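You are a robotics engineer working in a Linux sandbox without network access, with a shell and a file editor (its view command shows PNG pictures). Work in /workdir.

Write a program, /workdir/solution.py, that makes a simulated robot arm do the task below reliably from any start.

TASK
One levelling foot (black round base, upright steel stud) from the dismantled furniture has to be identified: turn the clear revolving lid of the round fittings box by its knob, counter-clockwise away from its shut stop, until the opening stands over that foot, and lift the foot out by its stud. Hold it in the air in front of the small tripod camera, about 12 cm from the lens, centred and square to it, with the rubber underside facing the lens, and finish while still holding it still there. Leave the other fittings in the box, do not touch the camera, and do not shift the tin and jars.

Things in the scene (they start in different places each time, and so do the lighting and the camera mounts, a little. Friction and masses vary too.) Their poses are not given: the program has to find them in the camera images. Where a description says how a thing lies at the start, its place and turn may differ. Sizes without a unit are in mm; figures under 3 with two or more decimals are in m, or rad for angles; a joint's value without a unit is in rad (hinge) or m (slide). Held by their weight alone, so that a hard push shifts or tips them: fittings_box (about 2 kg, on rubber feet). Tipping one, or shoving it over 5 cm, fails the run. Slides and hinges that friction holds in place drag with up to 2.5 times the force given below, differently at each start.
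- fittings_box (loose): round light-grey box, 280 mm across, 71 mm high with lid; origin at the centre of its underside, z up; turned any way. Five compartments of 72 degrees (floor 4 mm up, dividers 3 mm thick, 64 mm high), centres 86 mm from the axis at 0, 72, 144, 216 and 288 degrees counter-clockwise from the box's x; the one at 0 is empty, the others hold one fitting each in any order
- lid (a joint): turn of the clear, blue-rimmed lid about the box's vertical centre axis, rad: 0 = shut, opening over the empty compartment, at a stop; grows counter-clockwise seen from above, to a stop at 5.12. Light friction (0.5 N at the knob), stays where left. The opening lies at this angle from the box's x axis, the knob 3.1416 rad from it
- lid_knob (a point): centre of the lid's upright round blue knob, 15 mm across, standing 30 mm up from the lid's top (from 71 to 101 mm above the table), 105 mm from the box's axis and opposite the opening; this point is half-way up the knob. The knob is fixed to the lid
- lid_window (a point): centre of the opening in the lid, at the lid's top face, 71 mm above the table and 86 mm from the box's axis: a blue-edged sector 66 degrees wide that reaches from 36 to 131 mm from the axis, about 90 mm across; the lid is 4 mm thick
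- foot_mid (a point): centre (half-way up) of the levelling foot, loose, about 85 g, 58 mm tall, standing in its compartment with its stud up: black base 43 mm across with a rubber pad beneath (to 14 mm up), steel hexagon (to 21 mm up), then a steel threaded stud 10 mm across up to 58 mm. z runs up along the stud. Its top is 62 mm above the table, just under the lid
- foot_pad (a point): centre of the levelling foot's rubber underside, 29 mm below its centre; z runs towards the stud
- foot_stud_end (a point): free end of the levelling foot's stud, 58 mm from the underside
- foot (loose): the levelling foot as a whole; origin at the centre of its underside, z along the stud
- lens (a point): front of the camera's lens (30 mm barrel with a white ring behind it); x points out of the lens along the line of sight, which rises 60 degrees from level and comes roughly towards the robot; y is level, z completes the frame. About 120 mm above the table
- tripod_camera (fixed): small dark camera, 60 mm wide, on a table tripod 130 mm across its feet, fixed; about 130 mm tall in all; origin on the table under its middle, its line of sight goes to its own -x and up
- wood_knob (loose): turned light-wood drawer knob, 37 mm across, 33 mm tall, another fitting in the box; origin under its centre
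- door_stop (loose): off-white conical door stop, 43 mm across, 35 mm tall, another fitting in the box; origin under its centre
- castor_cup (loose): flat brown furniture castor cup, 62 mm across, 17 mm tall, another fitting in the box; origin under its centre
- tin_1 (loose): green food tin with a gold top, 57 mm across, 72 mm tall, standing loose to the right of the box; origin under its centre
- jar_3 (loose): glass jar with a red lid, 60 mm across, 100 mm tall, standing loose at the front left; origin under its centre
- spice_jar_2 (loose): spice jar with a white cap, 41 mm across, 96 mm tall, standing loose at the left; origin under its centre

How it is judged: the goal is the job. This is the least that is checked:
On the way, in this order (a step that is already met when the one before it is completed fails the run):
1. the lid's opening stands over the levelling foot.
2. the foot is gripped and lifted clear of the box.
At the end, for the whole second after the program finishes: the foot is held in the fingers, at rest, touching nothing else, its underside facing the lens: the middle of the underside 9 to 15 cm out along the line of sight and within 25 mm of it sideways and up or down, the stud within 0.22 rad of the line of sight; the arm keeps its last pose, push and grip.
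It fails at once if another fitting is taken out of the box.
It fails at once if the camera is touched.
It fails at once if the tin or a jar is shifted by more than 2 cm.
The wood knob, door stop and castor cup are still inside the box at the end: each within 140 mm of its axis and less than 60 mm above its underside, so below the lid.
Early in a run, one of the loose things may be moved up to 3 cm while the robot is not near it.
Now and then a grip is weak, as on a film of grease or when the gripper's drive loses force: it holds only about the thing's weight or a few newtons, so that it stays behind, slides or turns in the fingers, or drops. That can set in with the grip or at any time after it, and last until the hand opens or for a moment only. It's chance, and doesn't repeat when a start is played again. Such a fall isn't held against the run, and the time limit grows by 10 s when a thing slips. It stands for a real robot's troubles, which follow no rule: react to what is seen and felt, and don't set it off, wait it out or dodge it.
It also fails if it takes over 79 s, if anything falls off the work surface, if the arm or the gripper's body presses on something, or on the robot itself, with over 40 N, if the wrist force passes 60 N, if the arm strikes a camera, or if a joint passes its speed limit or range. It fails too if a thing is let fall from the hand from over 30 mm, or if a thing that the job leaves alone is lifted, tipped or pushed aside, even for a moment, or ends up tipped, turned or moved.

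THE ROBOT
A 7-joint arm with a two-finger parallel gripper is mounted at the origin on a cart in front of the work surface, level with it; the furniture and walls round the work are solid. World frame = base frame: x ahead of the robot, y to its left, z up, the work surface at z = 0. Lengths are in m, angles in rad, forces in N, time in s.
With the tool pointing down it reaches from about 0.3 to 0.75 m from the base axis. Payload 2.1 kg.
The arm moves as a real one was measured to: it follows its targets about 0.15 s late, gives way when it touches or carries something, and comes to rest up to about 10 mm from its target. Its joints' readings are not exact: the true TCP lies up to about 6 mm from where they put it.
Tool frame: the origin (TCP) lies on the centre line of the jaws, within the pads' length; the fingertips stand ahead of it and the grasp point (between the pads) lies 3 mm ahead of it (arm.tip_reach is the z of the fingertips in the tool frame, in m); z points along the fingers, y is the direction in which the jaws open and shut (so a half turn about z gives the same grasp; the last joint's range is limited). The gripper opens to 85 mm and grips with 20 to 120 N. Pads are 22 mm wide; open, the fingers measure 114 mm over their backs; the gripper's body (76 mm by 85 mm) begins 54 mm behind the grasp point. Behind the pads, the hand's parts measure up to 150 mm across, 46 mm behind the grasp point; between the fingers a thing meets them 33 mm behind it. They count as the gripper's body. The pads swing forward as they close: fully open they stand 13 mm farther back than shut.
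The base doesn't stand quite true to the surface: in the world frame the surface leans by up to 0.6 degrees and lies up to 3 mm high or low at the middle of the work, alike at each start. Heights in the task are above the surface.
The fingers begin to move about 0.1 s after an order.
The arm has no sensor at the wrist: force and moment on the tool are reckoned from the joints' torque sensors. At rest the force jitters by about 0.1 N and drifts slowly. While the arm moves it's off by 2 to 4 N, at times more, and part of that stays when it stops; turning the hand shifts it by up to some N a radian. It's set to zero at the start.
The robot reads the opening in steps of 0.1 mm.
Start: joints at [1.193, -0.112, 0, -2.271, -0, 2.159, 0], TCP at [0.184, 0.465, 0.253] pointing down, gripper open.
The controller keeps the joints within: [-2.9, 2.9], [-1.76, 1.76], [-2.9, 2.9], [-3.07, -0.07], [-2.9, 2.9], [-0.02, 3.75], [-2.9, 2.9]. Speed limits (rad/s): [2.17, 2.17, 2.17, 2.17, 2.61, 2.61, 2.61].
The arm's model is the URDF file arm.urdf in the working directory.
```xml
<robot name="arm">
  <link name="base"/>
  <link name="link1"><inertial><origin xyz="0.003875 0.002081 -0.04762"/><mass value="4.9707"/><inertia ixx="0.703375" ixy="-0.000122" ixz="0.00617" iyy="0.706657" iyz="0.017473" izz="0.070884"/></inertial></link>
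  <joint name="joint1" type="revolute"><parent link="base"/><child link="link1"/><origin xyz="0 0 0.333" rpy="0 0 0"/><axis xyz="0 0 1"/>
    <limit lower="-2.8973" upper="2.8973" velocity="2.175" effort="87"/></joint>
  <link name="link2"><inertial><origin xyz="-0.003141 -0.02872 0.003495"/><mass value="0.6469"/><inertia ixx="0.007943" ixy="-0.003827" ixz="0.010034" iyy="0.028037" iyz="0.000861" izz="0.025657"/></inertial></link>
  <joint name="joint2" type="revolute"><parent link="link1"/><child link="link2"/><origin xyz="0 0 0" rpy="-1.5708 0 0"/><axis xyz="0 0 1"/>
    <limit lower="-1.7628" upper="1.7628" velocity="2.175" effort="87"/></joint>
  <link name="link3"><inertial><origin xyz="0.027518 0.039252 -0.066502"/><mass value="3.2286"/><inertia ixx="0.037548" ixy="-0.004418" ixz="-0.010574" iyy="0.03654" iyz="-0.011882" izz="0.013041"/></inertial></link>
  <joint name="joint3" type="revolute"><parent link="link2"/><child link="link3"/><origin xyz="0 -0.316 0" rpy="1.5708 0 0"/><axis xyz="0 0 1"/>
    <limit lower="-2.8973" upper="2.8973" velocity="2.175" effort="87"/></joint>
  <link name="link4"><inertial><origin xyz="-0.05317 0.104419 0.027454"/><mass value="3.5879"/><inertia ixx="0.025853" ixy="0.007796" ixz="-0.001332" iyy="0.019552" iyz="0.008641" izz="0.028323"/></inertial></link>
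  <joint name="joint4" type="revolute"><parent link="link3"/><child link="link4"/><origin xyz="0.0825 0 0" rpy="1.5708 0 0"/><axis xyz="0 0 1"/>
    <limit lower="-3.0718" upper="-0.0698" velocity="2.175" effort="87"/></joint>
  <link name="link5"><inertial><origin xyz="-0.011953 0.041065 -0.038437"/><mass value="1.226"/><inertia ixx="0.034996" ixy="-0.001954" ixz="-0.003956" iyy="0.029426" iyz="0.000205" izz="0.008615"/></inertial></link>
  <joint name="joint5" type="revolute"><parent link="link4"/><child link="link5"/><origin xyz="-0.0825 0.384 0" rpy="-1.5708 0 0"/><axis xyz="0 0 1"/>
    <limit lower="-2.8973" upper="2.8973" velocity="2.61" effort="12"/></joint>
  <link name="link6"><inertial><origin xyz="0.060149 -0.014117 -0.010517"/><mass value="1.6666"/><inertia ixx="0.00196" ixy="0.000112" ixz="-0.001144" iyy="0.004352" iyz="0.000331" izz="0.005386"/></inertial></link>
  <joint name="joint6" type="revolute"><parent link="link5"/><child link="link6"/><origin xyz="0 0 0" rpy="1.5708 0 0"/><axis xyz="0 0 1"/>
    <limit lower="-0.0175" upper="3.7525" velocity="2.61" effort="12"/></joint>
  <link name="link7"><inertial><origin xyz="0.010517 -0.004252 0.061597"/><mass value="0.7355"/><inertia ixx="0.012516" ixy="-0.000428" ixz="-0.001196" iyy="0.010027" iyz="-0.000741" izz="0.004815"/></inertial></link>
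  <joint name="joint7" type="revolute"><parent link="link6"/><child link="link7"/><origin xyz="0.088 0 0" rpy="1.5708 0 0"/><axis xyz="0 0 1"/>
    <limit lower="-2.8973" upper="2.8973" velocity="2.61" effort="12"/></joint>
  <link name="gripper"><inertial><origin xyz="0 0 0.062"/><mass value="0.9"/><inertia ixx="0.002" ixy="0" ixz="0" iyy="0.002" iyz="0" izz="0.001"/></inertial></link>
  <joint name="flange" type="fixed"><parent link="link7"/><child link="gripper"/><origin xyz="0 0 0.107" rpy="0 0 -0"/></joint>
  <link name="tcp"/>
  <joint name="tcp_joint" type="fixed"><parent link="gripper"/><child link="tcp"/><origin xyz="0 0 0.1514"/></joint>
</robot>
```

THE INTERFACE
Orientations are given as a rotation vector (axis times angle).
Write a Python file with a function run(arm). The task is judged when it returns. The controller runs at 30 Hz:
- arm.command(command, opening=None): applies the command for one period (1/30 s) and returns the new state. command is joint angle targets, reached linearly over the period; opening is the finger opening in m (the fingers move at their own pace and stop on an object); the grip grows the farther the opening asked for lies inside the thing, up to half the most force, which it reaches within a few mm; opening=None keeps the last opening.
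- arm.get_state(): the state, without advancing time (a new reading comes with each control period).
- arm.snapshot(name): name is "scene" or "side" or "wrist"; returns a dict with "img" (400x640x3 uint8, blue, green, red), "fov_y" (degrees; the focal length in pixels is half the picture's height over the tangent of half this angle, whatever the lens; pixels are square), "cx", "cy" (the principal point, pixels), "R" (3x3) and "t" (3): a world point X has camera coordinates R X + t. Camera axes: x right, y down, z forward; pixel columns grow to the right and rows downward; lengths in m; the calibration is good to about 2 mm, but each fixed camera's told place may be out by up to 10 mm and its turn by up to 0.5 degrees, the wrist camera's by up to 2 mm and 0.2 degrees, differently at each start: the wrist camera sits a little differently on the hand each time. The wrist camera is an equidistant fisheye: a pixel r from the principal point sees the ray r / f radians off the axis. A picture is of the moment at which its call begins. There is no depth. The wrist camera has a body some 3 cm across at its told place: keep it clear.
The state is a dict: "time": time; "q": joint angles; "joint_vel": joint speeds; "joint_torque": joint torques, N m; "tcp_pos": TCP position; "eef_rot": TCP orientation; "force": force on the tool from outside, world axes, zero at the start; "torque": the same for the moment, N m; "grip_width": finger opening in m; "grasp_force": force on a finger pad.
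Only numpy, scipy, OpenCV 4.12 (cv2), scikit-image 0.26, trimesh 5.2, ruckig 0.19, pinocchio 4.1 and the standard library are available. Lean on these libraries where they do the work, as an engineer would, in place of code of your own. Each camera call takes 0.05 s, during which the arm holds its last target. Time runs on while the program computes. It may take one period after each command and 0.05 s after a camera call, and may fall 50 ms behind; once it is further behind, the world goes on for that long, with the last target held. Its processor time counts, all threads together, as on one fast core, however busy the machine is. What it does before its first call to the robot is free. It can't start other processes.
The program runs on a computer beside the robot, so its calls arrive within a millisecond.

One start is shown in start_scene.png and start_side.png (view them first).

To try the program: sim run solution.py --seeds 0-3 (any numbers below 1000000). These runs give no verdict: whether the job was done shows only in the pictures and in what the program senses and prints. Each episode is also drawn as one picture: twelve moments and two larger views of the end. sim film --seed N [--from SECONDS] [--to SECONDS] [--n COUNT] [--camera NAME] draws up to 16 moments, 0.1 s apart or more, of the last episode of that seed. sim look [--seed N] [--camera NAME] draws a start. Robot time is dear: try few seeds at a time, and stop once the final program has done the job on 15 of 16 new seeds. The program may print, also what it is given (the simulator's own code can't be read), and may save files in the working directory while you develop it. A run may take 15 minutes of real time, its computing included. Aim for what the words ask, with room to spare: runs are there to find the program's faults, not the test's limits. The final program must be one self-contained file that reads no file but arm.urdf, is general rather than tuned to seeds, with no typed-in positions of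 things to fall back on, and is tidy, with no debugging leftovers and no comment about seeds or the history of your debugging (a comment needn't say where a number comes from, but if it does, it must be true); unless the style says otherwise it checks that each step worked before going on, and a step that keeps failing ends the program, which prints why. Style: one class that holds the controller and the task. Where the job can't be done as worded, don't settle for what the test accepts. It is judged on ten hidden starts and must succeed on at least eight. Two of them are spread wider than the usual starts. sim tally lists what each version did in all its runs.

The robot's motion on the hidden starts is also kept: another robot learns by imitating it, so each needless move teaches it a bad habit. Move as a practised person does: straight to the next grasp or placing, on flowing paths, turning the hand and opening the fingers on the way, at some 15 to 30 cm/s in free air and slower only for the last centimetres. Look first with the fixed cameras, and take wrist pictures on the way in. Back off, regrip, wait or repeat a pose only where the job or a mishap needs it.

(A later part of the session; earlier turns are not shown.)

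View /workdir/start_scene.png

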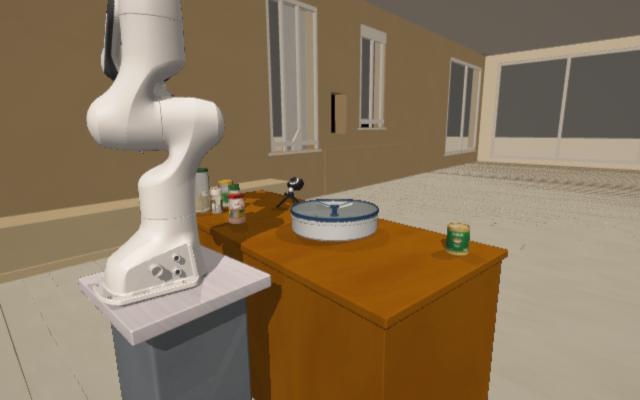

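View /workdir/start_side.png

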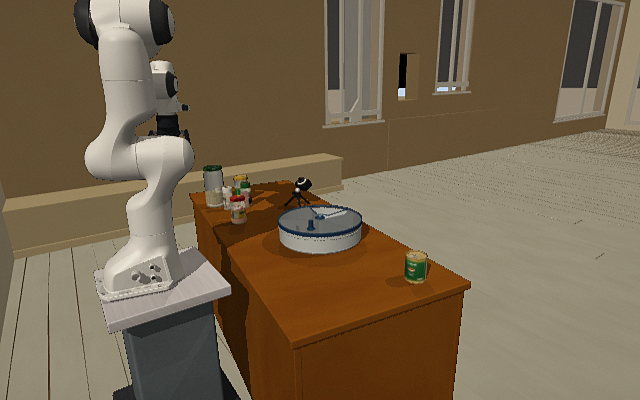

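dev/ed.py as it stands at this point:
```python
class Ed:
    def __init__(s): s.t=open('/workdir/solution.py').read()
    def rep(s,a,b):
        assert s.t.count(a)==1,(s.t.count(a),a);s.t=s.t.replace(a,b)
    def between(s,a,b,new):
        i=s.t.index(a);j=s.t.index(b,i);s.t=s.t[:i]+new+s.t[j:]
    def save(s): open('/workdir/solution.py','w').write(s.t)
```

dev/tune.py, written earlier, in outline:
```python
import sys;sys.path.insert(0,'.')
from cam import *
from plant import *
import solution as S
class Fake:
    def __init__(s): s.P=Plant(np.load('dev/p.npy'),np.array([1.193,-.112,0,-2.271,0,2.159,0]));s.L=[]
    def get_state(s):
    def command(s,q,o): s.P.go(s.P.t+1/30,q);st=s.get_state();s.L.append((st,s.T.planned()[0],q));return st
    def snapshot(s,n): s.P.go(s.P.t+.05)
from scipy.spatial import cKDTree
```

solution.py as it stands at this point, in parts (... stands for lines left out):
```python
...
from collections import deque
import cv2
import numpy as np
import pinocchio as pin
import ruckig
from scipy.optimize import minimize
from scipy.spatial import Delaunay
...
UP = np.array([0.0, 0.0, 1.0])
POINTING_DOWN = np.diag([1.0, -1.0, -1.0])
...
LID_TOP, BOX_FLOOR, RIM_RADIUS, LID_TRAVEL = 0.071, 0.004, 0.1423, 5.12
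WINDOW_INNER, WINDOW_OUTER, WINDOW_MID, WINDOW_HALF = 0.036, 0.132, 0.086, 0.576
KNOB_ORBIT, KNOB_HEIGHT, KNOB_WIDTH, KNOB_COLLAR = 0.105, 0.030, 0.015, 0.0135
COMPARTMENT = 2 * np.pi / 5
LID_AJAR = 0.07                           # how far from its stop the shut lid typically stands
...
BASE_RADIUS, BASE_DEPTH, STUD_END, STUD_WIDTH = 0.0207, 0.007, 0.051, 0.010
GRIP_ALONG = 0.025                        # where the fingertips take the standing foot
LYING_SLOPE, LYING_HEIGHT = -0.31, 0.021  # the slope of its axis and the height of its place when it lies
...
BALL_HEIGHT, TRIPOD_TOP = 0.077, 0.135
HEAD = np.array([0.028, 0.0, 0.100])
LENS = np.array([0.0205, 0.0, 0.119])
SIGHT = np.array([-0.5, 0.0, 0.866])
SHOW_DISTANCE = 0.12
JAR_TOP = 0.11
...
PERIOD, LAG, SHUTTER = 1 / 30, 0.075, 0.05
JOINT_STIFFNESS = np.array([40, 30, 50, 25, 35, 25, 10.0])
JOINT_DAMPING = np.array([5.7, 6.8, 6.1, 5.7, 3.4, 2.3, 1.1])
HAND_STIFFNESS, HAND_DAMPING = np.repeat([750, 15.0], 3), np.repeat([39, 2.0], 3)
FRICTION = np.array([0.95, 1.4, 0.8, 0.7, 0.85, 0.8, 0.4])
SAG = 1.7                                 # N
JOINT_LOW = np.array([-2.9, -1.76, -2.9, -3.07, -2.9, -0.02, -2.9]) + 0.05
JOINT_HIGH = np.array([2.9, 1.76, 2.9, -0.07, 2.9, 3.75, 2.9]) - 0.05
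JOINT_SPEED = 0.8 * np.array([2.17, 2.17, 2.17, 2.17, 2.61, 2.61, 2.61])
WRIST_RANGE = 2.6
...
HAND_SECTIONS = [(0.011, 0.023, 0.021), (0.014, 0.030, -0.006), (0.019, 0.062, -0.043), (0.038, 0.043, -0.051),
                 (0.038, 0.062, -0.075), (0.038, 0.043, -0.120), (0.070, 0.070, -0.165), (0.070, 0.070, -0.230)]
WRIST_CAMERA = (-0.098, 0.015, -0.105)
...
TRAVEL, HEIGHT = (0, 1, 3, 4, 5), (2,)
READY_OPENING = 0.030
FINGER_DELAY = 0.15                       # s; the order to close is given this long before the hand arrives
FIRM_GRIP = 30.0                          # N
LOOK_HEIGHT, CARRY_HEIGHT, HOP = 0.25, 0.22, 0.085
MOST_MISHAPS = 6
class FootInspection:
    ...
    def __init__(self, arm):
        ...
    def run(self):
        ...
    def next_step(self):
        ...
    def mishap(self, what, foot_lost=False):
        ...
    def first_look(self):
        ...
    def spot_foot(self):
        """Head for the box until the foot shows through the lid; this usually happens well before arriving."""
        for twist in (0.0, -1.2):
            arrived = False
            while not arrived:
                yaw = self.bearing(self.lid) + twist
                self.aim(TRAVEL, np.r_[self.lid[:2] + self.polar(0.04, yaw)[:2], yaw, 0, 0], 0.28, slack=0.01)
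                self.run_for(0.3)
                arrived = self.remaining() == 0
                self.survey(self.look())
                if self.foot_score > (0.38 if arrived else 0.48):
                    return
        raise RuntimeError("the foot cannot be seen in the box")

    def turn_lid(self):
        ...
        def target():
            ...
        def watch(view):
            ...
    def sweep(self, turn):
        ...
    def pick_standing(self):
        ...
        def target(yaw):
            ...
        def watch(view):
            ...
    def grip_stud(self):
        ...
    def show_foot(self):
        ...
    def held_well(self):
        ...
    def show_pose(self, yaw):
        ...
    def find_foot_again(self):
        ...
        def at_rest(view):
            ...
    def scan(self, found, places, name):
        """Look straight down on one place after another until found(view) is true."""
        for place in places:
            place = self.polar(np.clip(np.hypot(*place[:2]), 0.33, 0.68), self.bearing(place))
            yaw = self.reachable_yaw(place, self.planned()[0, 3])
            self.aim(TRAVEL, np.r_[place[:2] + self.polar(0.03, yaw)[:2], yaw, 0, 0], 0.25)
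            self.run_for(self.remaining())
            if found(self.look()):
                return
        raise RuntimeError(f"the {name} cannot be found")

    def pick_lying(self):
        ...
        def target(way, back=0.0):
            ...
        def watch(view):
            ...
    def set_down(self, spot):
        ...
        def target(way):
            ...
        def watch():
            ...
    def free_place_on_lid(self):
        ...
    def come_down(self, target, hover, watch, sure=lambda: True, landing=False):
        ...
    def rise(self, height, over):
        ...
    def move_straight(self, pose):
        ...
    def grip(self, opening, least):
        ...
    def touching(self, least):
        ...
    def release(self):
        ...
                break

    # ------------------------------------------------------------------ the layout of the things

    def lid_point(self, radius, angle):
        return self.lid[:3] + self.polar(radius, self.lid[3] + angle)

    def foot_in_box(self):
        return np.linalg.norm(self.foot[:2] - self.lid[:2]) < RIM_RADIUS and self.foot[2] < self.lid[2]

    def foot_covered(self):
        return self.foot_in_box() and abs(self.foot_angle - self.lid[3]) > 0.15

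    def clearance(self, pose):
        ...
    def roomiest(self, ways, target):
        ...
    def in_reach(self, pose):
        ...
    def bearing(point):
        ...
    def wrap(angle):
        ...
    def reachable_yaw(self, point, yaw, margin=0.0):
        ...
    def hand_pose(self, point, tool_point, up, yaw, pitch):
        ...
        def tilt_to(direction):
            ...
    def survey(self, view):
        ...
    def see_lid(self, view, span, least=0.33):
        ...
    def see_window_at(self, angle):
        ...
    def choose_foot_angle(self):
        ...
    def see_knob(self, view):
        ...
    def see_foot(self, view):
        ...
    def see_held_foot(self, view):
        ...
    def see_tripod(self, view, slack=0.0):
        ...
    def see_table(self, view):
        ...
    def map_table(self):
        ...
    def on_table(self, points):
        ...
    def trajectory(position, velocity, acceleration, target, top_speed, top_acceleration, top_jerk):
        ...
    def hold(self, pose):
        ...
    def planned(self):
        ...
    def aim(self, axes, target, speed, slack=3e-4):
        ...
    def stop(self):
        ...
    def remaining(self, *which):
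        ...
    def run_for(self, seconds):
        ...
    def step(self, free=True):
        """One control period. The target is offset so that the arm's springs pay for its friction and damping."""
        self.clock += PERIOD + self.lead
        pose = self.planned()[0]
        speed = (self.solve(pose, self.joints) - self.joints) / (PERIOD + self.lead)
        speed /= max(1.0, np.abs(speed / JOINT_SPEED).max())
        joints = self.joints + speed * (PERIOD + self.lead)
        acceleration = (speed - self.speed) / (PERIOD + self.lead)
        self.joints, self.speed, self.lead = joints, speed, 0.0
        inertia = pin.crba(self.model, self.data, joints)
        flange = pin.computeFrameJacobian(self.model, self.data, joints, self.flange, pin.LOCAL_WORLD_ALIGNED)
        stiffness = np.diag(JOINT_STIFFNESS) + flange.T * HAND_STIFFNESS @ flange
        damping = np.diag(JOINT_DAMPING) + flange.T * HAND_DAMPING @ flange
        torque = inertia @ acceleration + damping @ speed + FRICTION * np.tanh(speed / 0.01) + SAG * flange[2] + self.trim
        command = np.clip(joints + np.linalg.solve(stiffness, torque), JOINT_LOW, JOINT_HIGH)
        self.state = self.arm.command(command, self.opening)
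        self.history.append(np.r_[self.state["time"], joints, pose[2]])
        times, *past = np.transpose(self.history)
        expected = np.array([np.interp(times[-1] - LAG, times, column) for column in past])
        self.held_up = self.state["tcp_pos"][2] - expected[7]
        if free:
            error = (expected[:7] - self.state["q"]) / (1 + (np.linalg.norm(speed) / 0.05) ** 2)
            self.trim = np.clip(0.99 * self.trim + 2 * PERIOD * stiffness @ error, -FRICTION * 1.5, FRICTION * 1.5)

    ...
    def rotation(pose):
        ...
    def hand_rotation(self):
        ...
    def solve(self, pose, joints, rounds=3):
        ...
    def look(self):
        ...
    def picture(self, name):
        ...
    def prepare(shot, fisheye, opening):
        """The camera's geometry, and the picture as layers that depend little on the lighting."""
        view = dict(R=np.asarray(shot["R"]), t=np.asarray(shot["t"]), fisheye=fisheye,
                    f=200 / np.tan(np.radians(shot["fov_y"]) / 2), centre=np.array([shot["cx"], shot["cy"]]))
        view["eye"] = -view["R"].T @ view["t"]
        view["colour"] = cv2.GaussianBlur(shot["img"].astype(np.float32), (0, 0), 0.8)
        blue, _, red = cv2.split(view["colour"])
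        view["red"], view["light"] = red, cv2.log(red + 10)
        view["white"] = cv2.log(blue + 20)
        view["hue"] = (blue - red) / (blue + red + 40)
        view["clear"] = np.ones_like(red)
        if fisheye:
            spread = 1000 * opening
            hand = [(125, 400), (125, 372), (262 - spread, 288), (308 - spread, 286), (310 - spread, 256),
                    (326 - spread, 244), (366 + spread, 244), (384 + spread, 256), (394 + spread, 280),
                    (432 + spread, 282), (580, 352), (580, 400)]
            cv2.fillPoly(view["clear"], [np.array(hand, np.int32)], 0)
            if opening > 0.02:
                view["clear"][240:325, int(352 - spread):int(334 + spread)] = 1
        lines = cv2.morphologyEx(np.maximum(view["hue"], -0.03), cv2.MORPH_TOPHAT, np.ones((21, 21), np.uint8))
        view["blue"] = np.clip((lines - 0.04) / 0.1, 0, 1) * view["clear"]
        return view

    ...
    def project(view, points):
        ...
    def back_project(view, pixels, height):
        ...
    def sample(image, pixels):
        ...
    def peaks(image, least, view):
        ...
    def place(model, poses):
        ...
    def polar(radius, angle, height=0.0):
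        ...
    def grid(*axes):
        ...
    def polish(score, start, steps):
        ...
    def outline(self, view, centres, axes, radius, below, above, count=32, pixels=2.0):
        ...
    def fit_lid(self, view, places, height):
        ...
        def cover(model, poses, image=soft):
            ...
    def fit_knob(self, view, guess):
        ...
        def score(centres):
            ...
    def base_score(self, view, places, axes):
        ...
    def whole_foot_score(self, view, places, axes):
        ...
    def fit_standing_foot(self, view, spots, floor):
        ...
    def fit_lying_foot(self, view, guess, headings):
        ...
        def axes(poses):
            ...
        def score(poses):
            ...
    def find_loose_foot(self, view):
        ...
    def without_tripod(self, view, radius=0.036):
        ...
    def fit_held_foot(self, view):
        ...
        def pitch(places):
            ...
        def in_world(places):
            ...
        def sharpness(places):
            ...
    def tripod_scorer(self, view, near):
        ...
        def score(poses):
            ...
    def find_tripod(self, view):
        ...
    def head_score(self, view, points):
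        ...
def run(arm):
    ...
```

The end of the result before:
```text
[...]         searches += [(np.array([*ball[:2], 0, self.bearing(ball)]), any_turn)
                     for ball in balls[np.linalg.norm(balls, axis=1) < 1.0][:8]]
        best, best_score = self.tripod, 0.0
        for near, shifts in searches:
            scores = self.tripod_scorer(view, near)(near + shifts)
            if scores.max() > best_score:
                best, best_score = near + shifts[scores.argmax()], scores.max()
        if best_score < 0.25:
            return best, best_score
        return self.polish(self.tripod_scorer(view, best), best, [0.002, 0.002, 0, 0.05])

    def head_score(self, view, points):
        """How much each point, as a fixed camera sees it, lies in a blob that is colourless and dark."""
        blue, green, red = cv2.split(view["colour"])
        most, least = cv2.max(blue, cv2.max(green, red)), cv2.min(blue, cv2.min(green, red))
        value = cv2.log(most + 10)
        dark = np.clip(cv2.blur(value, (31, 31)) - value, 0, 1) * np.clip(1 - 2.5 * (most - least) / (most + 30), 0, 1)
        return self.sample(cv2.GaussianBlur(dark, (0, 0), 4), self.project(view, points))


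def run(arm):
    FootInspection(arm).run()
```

```bash
cd /workdir; PYTHONPATH=dev python - <<'E'
from ed import Ed
e=Ed()
e.rep("""        torque = inertia @ acceleration + damping @ speed + FRICTION * np.tanh(speed / 0.01) + SAG * flange[2] + self.trim
        command = np.clip(joints + np.linalg.solve(stiffness, torque), JOINT_LOW, JOINT_HIGH)""","""        torque = inertia @ acceleration + damping @ speed + FRICTION * np.tanh(speed / 0.01) + SAG * flange[2]
        command = np.clip(joints + np.linalg.solve(stiffness, torque + self.trim), JOINT_LOW, JOINT_HIGH)""")
e.rep("The target is offset so that the arm's springs pay for its friction and damping.","The target is offset so that the arm's springs supply the torque the motion needs.")
e.rep("np.r_[self.lid[:2] + self.polar(0.04, yaw)[:2], yaw, 0, 0], 0.28","np.r_[self.viewpoint(self.lid, yaw), yaw, 0, 0], 0.28")
e.rep("""            place = self.polar(np.clip(np.hypot(*place[:2]), 0.33, 0.68), self.bearing(place))
""","")
e.rep("np.r_[place[:2] + self.polar(0.03, yaw)[:2], yaw, 0, 0]","np.r_[self.viewpoint(place, yaw), yaw, 0, 0]")
e.rep("    def foot_in_box(self):",'''    def viewpoint(self, place, yaw):
        """Where, within easy reach, the hand must be for a place to show in the middle of the wrist picture."""
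        point = place[:2] + self.polar(0.04, yaw)[:2]
        return point * np.clip(np.hypot(*point), 0.33, 0.72) / np.hypot(*point)

    def foot_in_box(self):''')
e.rep("            spread = 1000 * opening\n","            # The fingers hide the same part of every wrist picture; each moves out by a pixel per mm of opening.\n            spread = 1000 * opening\n")
e.save()
E
cat > dev/stress.py <<'E'
import sys;sys.path.insert(0,'.')
from tune import *
rng=np.random.default_rng(0)
class F2(Fake):
    w=.03
    def get_state(s):
        d=Fake.get_state(s);d.update(grip_width=s.w,grasp_force=60,force=np.zeros(3));return d
    def command(s,q,o): s.w=max(o,.0137 if o>.01 else .008);return Fake.command(s,q,o)
lim=np.array([2.17]*4+[2.61]*3);worst=0
for k in range(60):
    a=F2();T=a.T=S.FootInspection(a);T.picture=lambda n:a.snapshot(n)
    while True:
        c=np.array([rng.uniform(.37,.66),rng.uniform(-.4,.15)])
        if np.hypot(*c)<.66:break
    th=rng.uniform(-3.14,3.14);turn=rng.integers(1,5)*1.2566;tp=np.array([rng.uniform(.45,.75),rng.uniform(.1,.45),0,0]);tp[3]=T.bearing(tp)+rng.uniform(-.5,.5)
    def first(): T.lid=np.r_[c,.071,th];T.shut_angle=th;T.tripod=tp;T.tripod_seen=True
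    def survey(v):
        if np.linalg.norm(T.state['tcp_pos'][:2]-c)<rng.uniform(.02,.25) or T.foot is not None:
            if not T.lid_turned: T.foot=T.lid_point(.086,turn)-[0,0,.06];T.foot_score=1;T.choose_foot_angle()
    def knob(v): T.knob=T.lid_point(.105,np.pi)+rng.normal(0,.001,3);return True
    def foot(v): T.foot=T.foot+rng.normal(0,.001,3);return True
    def trip(v,slack=0):
        if slack<.005:T.tripod=tp+rng.normal(0,.002,4)*[1,1,0,10]
    T.first_look=first;T.survey=survey;T.see_knob=knob;T.see_foot=foot;T.see_tripod=trip;T.see_table=T.see_lid=lambda *a,**k:0;T.see_held_foot=lambda v:False
    import io,contextlib
    with contextlib.redirect_stdout(io.StringIO()) as o:T.run()
    jv=(np.abs([l[0]['joint_vel'] for l in a.L])/lim).max();q7=np.abs([l[0]['q'][6] for l in a.L]).max();worst=max(worst,jv)
    if not o.getvalue().startswith('Done') or jv>.82 or q7>2.8: print(c,round(th,2),round(turn,2),tp,o.getvalue().strip(),'jv %.2f q7 %.2f t %.1f'%(jv,q7,a.P.t))
print('worst',worst)
T=S.FootInspection(F2());bad=0
for k in range(200000):
    T.clock+=rng.choice([1/30,.3,.6]);g=T.goal+rng.normal(0,1,6)*rng.choice([1e-3,.01,.2])*[1,1,1,5,rng.integers(2),0];g*=.99
    try:T.aim(S.TRAVEL,g[list(S.TRAVEL)],.25);T.aim(S.HEIGHT,g[[2]],.2)
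    except Exception as ex: bad+=1;err=ex
print('ruckig failures',bad,bad and type(err).__mro__)
E
OMP_NUM_THREADS=1 python dev/stress.py
```

```text
[0.4068 0.0756] -2.77 2.51 [0.5789 0.2711 0.     0.9144] Done: the foot is held in front of the lens. jv 0.60 q7 2.83 t 10.7
[0.372  0.0373] -1.56 3.77 [0.5718 0.3441 0.     0.0646] Mishap at 5.1 s: the lid will not turn
Mishap at 7.3 s: the lid will not turn
Mishap at 9.4 s: the lid will not turn
Mishap at 11.6 s: the lid will not turn
Mishap at 13.7 s: the lid will not turn
Stopped: too many mishaps; the last: the lid will not turn jv 0.99 q7 1.63 t 16.1
worst 0.9854025146399459
ruckig failures 0 0
```

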